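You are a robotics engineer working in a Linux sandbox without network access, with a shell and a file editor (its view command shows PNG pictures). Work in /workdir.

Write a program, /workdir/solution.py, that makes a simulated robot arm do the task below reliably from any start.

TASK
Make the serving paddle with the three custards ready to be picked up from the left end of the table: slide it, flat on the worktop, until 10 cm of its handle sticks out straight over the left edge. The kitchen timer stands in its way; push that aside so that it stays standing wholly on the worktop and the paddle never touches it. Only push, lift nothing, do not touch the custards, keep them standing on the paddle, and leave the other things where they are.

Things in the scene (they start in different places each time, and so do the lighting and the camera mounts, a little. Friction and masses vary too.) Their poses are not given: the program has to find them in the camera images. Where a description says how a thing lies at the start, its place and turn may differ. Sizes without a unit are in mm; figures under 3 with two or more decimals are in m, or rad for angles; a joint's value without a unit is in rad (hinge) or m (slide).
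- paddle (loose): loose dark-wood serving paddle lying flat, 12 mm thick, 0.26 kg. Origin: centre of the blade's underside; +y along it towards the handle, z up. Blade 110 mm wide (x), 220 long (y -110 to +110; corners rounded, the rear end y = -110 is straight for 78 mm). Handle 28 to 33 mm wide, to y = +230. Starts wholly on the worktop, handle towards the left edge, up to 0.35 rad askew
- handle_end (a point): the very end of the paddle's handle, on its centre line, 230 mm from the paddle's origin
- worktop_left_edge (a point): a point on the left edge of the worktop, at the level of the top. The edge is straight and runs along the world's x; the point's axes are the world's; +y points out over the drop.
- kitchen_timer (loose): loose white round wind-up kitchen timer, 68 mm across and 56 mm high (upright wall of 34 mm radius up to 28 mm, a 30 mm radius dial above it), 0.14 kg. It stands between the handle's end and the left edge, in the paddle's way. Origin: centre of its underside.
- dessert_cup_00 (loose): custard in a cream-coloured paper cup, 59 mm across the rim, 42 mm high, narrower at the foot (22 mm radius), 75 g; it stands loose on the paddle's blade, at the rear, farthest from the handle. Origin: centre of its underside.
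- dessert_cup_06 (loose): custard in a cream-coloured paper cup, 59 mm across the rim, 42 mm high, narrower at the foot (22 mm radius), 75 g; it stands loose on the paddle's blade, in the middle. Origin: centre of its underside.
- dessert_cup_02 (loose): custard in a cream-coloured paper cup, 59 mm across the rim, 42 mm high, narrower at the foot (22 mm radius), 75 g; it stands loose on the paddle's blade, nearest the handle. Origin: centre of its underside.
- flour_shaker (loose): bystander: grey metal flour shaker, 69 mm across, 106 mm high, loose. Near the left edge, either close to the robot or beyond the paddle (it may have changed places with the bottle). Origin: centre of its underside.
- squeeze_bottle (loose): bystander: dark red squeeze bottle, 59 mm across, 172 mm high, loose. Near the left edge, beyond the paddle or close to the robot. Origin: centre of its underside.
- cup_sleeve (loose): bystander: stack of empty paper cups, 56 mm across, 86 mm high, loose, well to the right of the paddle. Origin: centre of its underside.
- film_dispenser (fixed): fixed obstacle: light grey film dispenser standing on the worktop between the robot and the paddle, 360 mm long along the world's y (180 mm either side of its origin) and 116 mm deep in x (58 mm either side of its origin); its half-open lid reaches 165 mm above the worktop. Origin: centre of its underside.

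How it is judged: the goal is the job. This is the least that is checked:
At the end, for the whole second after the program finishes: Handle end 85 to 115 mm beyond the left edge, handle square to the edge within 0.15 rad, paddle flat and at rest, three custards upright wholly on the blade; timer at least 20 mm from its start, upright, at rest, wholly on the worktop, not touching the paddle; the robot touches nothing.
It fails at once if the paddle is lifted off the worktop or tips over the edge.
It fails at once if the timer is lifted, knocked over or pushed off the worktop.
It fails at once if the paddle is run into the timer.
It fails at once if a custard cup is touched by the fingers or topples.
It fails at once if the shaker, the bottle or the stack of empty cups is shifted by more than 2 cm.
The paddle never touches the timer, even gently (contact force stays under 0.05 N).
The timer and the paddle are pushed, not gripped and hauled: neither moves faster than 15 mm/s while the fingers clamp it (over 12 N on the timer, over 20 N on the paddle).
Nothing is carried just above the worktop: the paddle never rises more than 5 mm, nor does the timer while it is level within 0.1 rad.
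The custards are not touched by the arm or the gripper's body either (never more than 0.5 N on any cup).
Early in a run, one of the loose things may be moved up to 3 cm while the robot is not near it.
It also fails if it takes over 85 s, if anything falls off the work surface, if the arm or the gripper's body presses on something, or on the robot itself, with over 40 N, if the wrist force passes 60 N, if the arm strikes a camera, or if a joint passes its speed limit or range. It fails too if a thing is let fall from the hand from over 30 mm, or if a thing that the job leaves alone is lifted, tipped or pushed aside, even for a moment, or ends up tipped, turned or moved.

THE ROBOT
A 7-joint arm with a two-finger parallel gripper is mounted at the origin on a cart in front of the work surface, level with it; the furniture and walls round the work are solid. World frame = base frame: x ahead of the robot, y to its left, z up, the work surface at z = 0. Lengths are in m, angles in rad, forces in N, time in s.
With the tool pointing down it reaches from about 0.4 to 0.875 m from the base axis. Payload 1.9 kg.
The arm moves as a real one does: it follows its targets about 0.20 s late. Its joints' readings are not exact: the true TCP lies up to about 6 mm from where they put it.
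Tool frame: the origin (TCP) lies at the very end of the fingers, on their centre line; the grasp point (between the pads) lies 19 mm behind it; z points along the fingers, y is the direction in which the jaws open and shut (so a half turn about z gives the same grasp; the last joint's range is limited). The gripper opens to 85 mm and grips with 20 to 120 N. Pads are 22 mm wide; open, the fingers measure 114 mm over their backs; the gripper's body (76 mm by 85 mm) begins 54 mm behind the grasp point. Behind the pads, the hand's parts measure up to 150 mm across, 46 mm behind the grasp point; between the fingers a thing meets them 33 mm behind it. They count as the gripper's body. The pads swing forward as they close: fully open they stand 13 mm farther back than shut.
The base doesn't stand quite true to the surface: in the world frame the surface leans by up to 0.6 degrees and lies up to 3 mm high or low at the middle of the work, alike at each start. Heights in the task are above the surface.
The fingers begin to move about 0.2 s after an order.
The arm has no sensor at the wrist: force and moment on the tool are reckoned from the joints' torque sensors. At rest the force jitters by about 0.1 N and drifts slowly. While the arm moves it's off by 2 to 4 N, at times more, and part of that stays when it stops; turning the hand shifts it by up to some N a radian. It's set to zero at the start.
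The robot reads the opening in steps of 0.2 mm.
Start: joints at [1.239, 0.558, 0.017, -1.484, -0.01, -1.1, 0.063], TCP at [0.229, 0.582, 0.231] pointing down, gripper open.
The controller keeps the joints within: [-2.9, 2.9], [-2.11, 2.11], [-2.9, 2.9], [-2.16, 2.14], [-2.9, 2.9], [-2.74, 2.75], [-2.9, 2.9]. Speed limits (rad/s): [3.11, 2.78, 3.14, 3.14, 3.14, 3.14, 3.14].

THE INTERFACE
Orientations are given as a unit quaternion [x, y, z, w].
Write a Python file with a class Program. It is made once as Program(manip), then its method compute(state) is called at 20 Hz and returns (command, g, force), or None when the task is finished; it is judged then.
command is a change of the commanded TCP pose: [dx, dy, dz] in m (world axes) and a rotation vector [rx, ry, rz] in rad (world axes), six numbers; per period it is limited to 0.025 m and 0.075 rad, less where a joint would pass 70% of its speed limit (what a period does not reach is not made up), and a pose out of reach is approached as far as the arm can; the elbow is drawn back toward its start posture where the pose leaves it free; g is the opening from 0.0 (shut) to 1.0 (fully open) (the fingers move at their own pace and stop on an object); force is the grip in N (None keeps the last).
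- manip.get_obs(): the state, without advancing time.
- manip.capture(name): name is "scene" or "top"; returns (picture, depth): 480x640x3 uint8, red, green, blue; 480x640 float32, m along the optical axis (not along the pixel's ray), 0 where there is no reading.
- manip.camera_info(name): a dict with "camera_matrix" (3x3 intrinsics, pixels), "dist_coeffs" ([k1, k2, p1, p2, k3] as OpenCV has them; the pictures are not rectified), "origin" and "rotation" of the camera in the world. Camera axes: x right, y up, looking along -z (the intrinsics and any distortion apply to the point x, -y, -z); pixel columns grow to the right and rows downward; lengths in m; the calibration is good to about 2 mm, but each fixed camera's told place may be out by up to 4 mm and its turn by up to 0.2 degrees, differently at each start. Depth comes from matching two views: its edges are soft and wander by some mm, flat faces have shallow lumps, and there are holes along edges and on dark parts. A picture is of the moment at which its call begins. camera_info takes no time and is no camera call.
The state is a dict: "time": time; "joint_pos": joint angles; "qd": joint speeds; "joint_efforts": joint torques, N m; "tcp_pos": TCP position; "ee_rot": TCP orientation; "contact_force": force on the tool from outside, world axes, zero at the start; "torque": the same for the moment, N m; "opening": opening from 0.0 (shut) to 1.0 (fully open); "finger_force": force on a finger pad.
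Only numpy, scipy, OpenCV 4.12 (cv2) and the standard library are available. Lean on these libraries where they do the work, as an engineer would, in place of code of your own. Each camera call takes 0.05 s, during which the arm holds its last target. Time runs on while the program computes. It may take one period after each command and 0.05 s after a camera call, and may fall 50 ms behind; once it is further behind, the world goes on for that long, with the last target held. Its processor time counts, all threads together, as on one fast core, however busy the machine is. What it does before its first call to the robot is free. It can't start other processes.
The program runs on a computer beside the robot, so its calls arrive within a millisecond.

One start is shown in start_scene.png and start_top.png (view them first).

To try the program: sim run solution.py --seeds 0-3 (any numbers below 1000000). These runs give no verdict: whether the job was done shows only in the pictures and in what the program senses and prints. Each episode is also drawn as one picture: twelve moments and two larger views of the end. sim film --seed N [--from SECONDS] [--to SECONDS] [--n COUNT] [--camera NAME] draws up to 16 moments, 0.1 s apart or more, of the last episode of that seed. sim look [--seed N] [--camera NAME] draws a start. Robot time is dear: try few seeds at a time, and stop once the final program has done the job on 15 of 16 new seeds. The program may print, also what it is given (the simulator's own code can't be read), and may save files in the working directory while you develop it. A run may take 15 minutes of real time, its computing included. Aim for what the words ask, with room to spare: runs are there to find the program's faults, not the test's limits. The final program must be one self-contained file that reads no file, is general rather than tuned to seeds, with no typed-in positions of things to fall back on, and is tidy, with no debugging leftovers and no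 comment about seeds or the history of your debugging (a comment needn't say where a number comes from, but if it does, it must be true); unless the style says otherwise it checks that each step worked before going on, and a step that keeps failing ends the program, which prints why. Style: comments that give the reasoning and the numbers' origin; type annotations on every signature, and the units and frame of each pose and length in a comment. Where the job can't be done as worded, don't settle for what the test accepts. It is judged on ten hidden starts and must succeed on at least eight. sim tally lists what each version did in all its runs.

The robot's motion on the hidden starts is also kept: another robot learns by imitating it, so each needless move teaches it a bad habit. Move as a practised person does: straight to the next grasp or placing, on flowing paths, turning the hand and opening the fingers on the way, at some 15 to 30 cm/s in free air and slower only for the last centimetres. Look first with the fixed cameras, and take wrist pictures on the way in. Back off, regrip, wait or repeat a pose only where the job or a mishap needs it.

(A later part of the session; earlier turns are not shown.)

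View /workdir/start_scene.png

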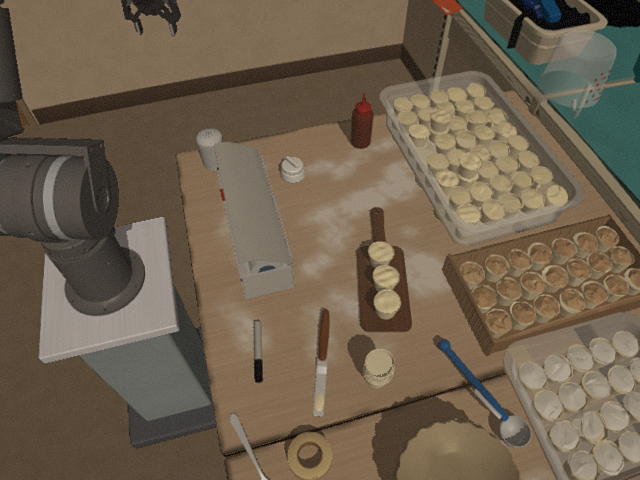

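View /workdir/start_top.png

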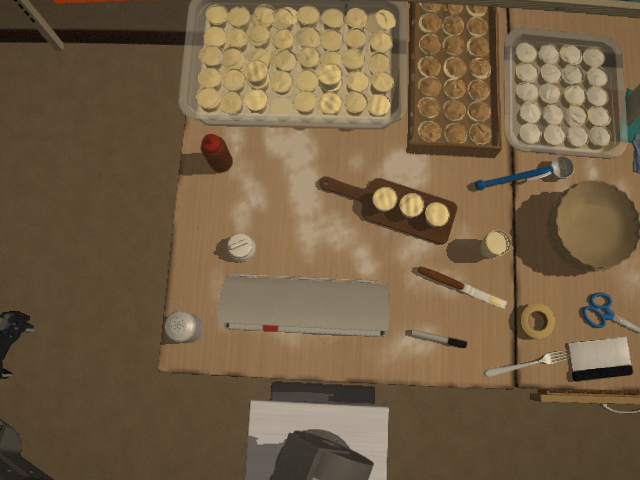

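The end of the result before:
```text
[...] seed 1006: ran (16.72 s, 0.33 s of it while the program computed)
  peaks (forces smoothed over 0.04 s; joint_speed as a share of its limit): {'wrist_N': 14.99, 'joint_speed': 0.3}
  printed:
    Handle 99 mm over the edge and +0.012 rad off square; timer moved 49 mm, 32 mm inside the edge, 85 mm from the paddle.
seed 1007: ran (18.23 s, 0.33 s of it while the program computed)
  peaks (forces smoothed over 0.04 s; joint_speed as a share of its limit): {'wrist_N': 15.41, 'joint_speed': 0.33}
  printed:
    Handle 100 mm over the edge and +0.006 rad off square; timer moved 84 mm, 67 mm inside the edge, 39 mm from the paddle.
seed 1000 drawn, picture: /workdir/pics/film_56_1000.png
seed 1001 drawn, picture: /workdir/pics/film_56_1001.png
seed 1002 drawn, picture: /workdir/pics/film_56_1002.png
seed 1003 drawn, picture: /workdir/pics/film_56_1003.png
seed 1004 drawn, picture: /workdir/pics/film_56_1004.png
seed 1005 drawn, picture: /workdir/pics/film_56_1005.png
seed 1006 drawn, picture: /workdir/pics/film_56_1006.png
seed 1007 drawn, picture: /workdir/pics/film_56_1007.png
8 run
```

```bash
cd /workdir; for s in 1000 1001 1002 1003 1004 1005 1006 1007; do sim look --seed $s --camera scene; done | tail -2; ls pics | grep -v film; python3 -c "
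import cv2,glob;print([cv2.imread(f).shape for f in glob.glob('pics/*1000*')])"
```

View /workdir/pics/film_56_1000.png

```text
picture: /workdir/pics/look_7.png
picture: /workdir/pics/look_8.png
d.png
look_1.png
look_2.png
look_3.png
look_4.png
look_5.png
look_6.png
look_7.png
look_8.png
o.png
part_0_2.png
part_1_12.png
part_2_12.png
part_3_25.png
[(1125, 1200, 3)]
```

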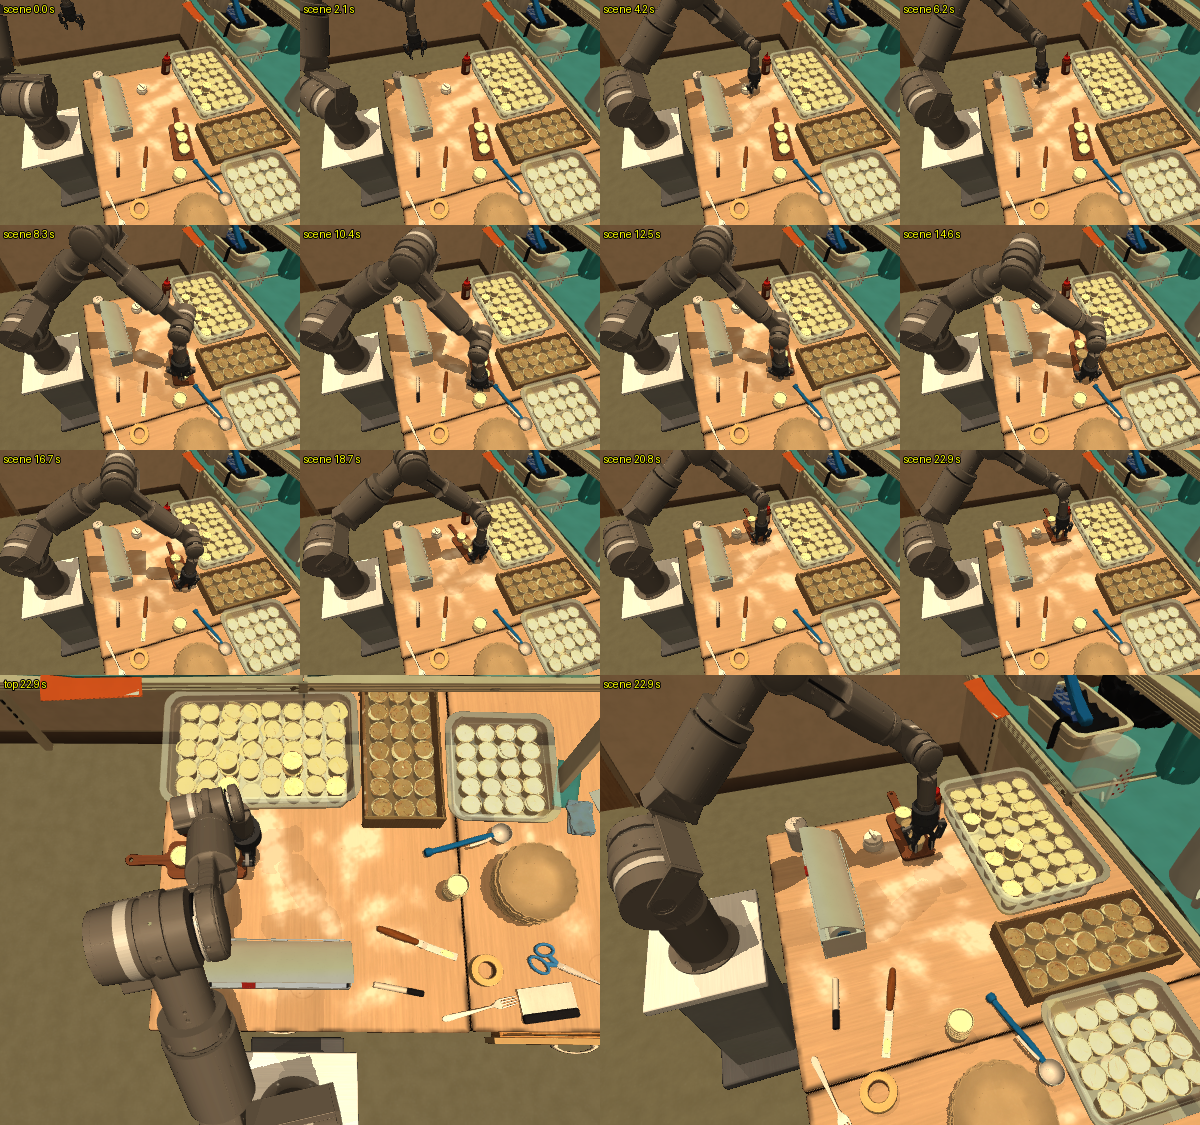

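```bash
cd /workdir; sim run solution.py --seeds 1008-1015 | grep -v drawn
cat > dev/fm.py <<'E'
import cv2,glob,numpy as np,sys
o=[]
for s in range(int(sys.argv[1]),int(sys.argv[1])+8):
    im=cv2.imread(sorted(glob.glob('/workdir/pics/film_*_%d.png'%s))[-1])
    a,b=(cv2.cvtColor(x,cv2.COLOR_BGR2GRAY) for x in(im[:225,:300],im[450:675,900:]))
    ov=cv2.resize(np.dstack([b,b,a])[40:205,75:215],(280,330),interpolation=cv2.INTER_CUBIC)
    t=cv2.resize(im[675+90:675+280,95:255],(278,330),interpolation=cv2.INTER_CUBIC); sc=cv2.resize(im[675+70:675+215,600+190:600+365],(398,330),interpolation=cv2.INTER_CUBIC)
    o.append(np.hstack([ov,t,sc])); cv2.putText(o[-1],str(s),(2,16),0,.6,(0,255,255),2)
cv2.imwrite(sys.argv[2],np.vstack([np.hstack(o[i:i+2]) for i in range(0,8,2)]))
E
python3 dev/fm.py 1000 pics/o.png; python3 dev/fm.py 1008 pics/d.png
```

View /workdir/pics/o.png

View /workdir/pics/d.png

```text
seed 1008: ran (22.43 s, 0.48 s of it while the program computed)
  peaks (forces smoothed over 0.04 s; joint_speed as a share of its limit): {'wrist_N': 12.63, 'joint_speed': 0.3}
  printed:
    Handle 100 mm over the edge and +0.011 rad off square; timer moved 133 mm, 272 mm inside the edge, 55 mm from the paddle.
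seed 1009: ran (17.57 s, 0.42 s of it while the program computed)
  peaks (forces smoothed over 0.04 s; joint_speed as a share of its limit): {'wrist_N': 14.02, 'joint_speed': 0.3}
  printed:
    Handle 100 mm over the edge and +0.010 rad off square; timer moved 68 mm, 48 mm inside the edge, 30 mm from the paddle.
seed 1010: ran (15.94 s, 0.34 s of it while the program computed)
  peaks (forces smoothed over 0.04 s; joint_speed as a share of its limit): {'wrist_N': 15.58, 'joint_speed': 0.36}
  printed:
    Handle 100 mm over the edge and +0.014 rad off square; timer moved 60 mm, 110 mm inside the edge, 51 mm from the paddle.
seed 1011: ran (15.32 s, 0.47 s of it while the program computed)
  peaks (forces smoothed over 0.04 s; joint_speed as a share of its limit): {'wrist_N': 22.4, 'joint_speed': 0.34}
  printed:
    Handle 99 mm over the edge and +0.008 rad off square; timer moved 55 mm, 36 mm inside the edge, 109 mm from the paddle.
seed 1012: ran (16.27 s, 0.28 s of it while the program computed)
  peaks (forces smoothed over 0.04 s; joint_speed as a share of its limit): {'wrist_N': 16.09, 'joint_speed': 0.27}
  printed:
    Handle 99 mm over the edge and -0.001 rad off square; timer moved 63 mm, 227 mm inside the edge, 60 mm from the paddle.
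seed 1013: ran (17.16 s, 0.31 s of it while the program computed)
  peaks (forces smoothed over 0.04 s; joint_speed as a share of its limit): {'wrist_N': 22.64, 'joint_speed': 0.37}
  printed:
    Handle 99 mm over the edge and +0.009 rad off square; timer moved 58 mm, 43 mm inside the edge, 41 mm from the paddle.
seed 1014: ran (16.73 s, 0.33 s of it while the program computed)
  peaks (forces smoothed over 0.04 s; joint_speed as a share of its limit): {'wrist_N': 23.65, 'joint_speed': 0.14}
  printed:
    Handle 100 mm over the edge and +0.001 rad off square; timer moved 84 mm, 90 mm inside the edge, 45 mm from the paddle.
seed 1015: ran (15.53 s, 0.38 s of it while the program computed)
  peaks (forces smoothed over 0.04 s; joint_speed as a share of its limit): {'wrist_N': 6.02, 'joint_speed': 0.16}
  printed:
    Handle 101 mm over the edge and +0.012 rad off square; timer moved 60 mm, 140 mm inside the edge, 57 mm from the paddle.
8 run
```

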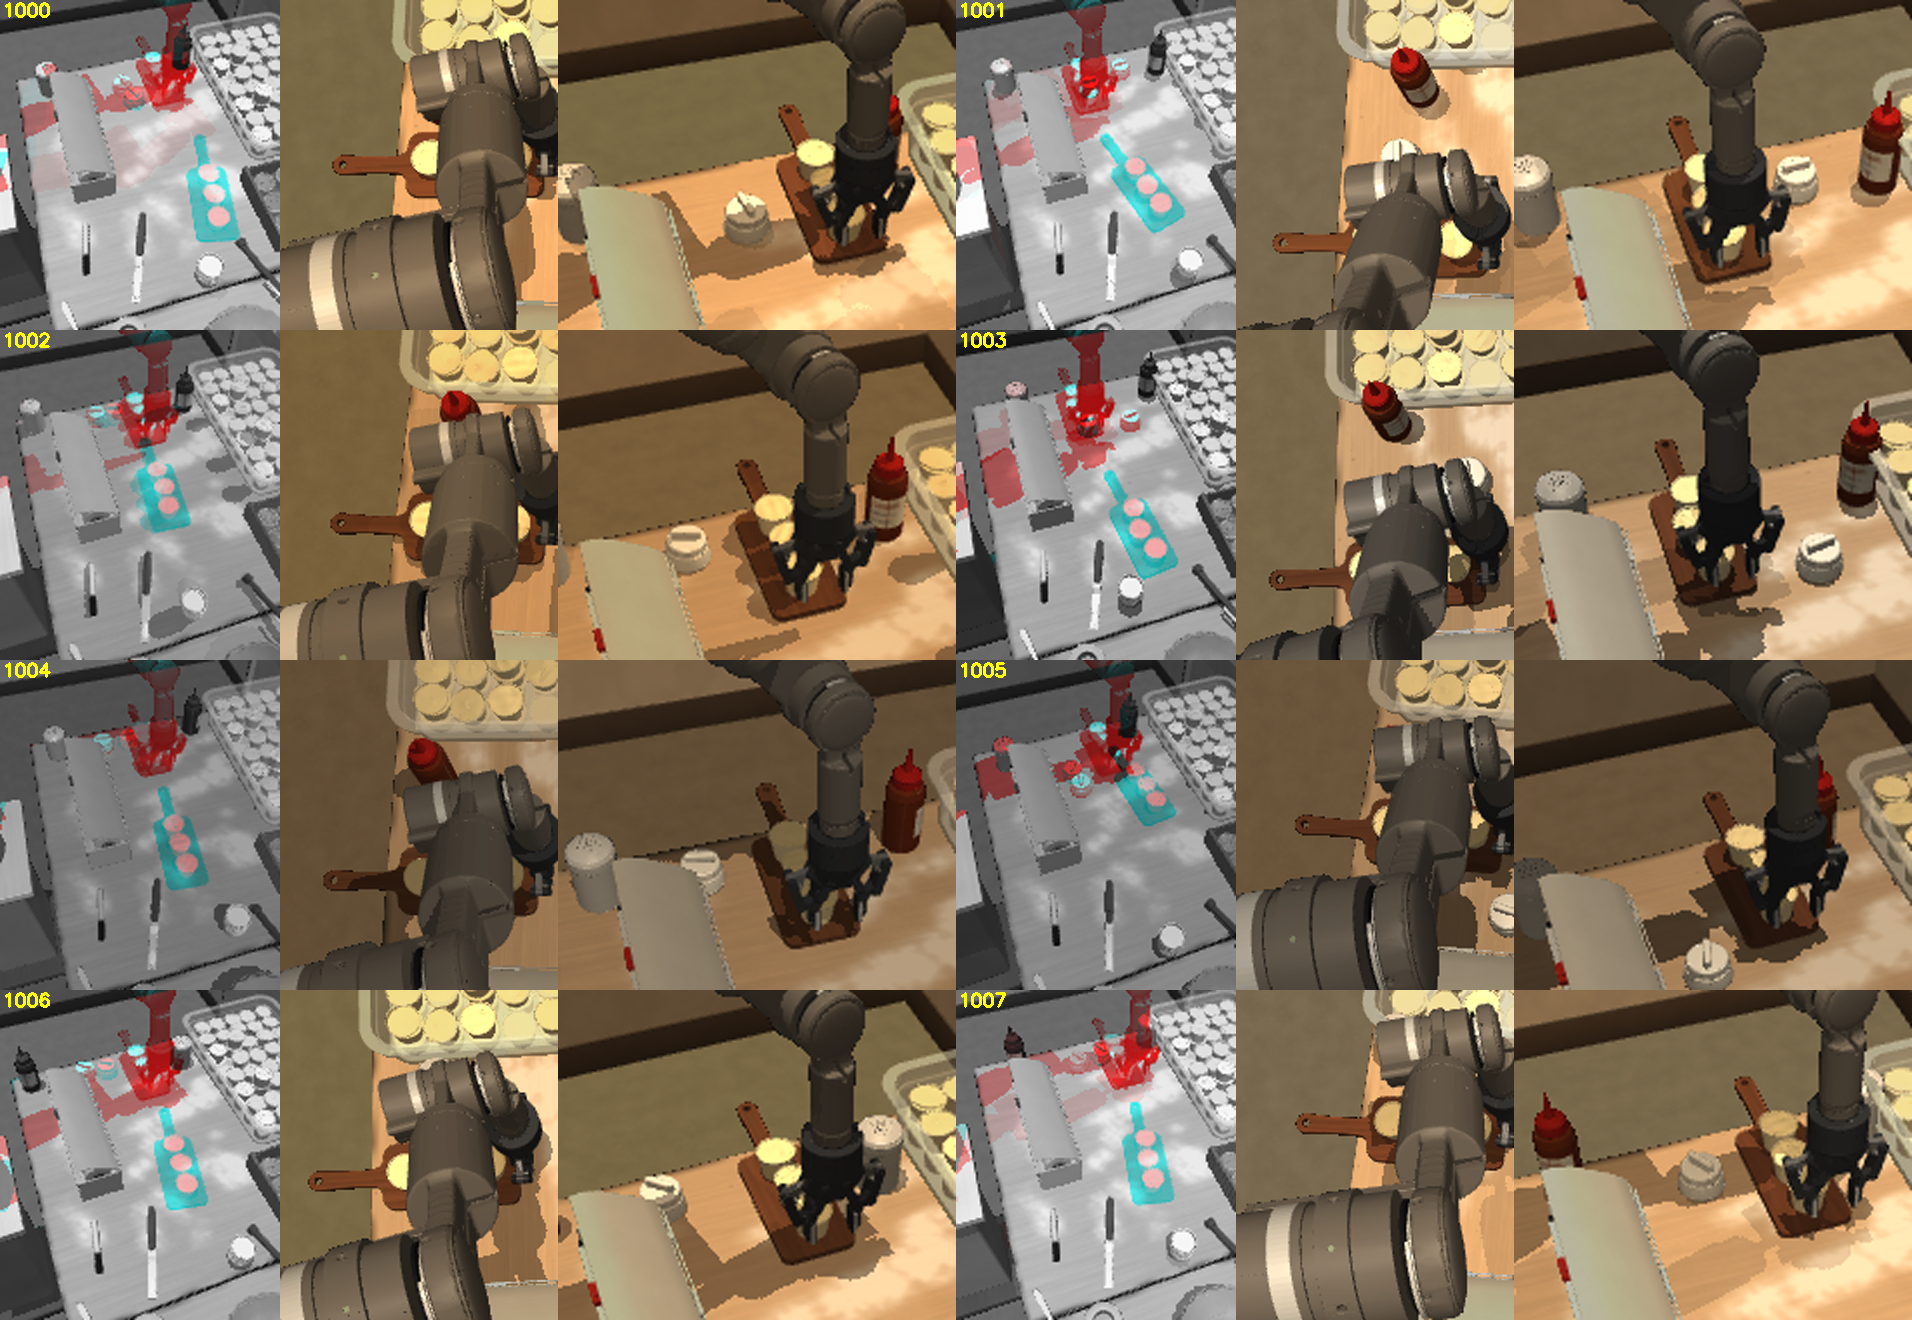

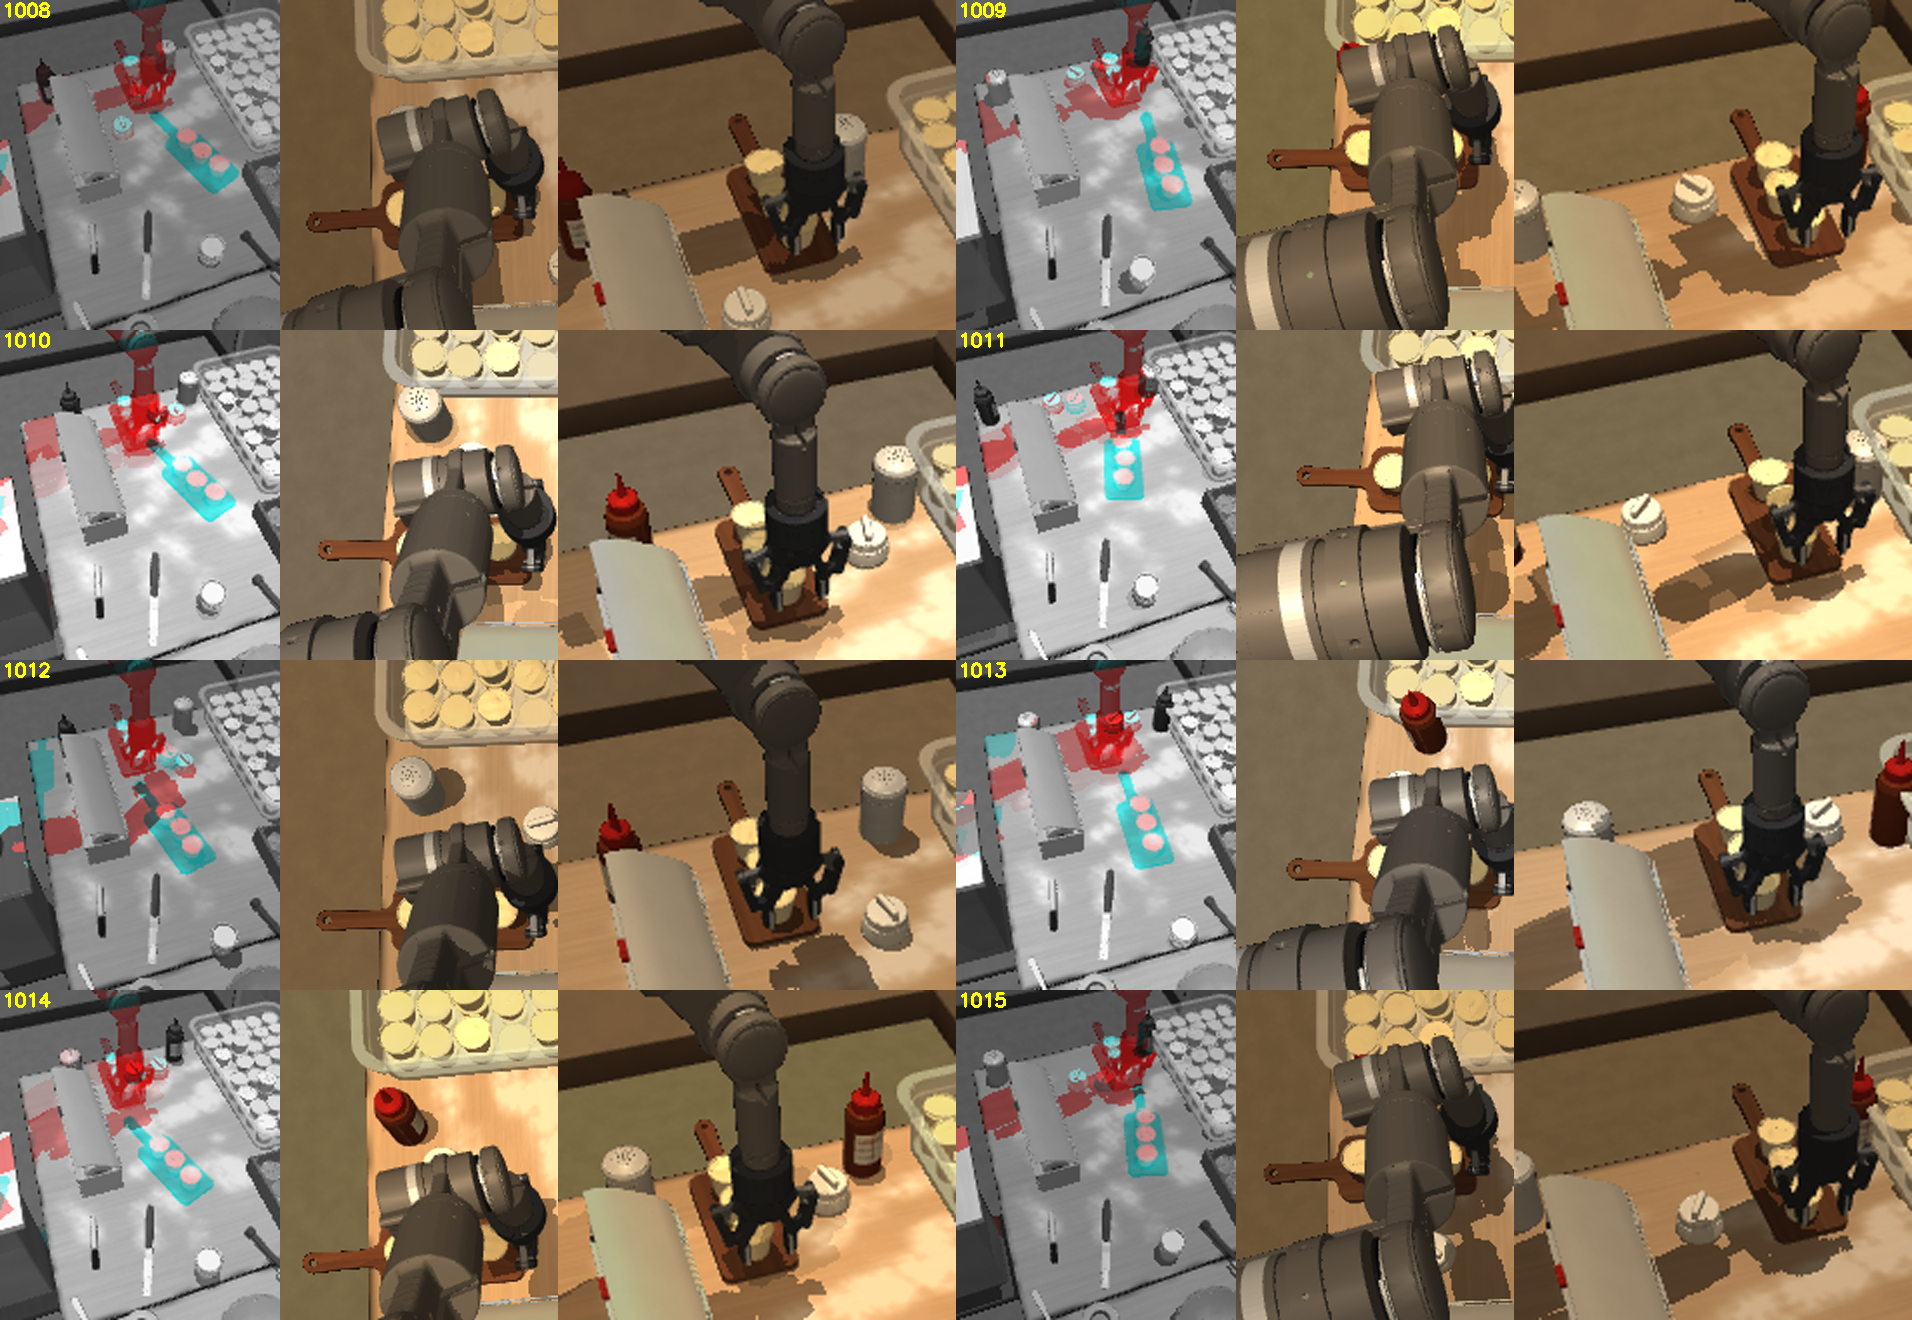

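```bash
cd /workdir; cp $(ls pics/film_*_1008.png) pics/o.png; sim tally | tail -15; grep -ciE "dbg|seed|open\(" solution.py; python3 - <<'E'
import ast
t=ast.parse(open('/workdir/solution.py').read())
print([f.name for f in ast.walk(t) if isinstance(f,ast.FunctionDef) and (f.returns is None or any(a.annotation is None and a.arg!='self' for a in f.args.args))])
E
```

View /workdir/pics/o.png

```text
version 1, dev/grab.py: 8 runs, on seeds 0-7; peak wrist force 0 N, highest fall 0 mm, largest shift of a thing to be left alone 0 mm
version 2, dev/grab.py: 24 runs, on seeds 8-31; peak wrist force 0 N, highest fall 0 mm, largest shift of a thing to be left alone 0 mm
version 3, dev/logged.py: 1 runs, on seeds 2; peak wrist force 21 N, highest fall 0 mm, largest shift of a thing to be left alone 0 mm
version 4, dev/logged.py: 4 runs, on seeds 0,12,14,25; peak wrist force 24 N, highest fall 0 mm, largest shift of a thing to be left alone 0 mm
version 5, dev/logged.py: 6 runs, on seeds 1,3,12,24,28-29; peak wrist force 37 N, highest fall 0 mm, largest shift of a thing to be left alone 0 mm
version 6, dev/logged.py: 5 runs, on seeds 1,3,12,24,29; peak wrist force 20 N, highest fall 0 mm, largest shift of a thing to be left alone 0 mm
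version 7, solution.py as it stands: 16 runs, on seeds 1000-1015; peak wrist force 26 N, highest fall 0 mm, largest shift of a thing to be left alone 0 mm
0
[]
```

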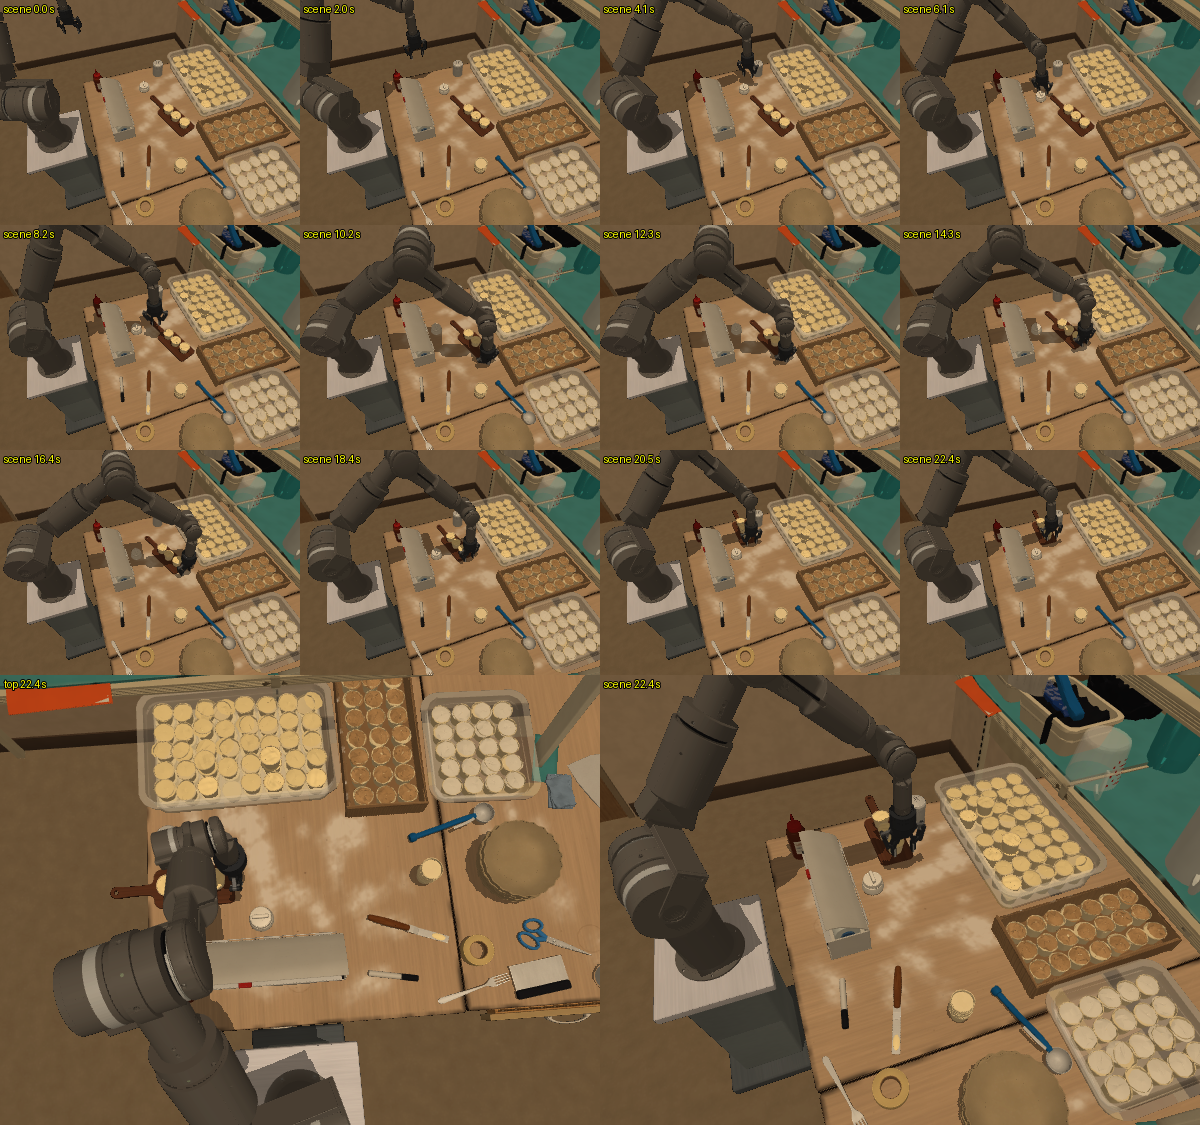

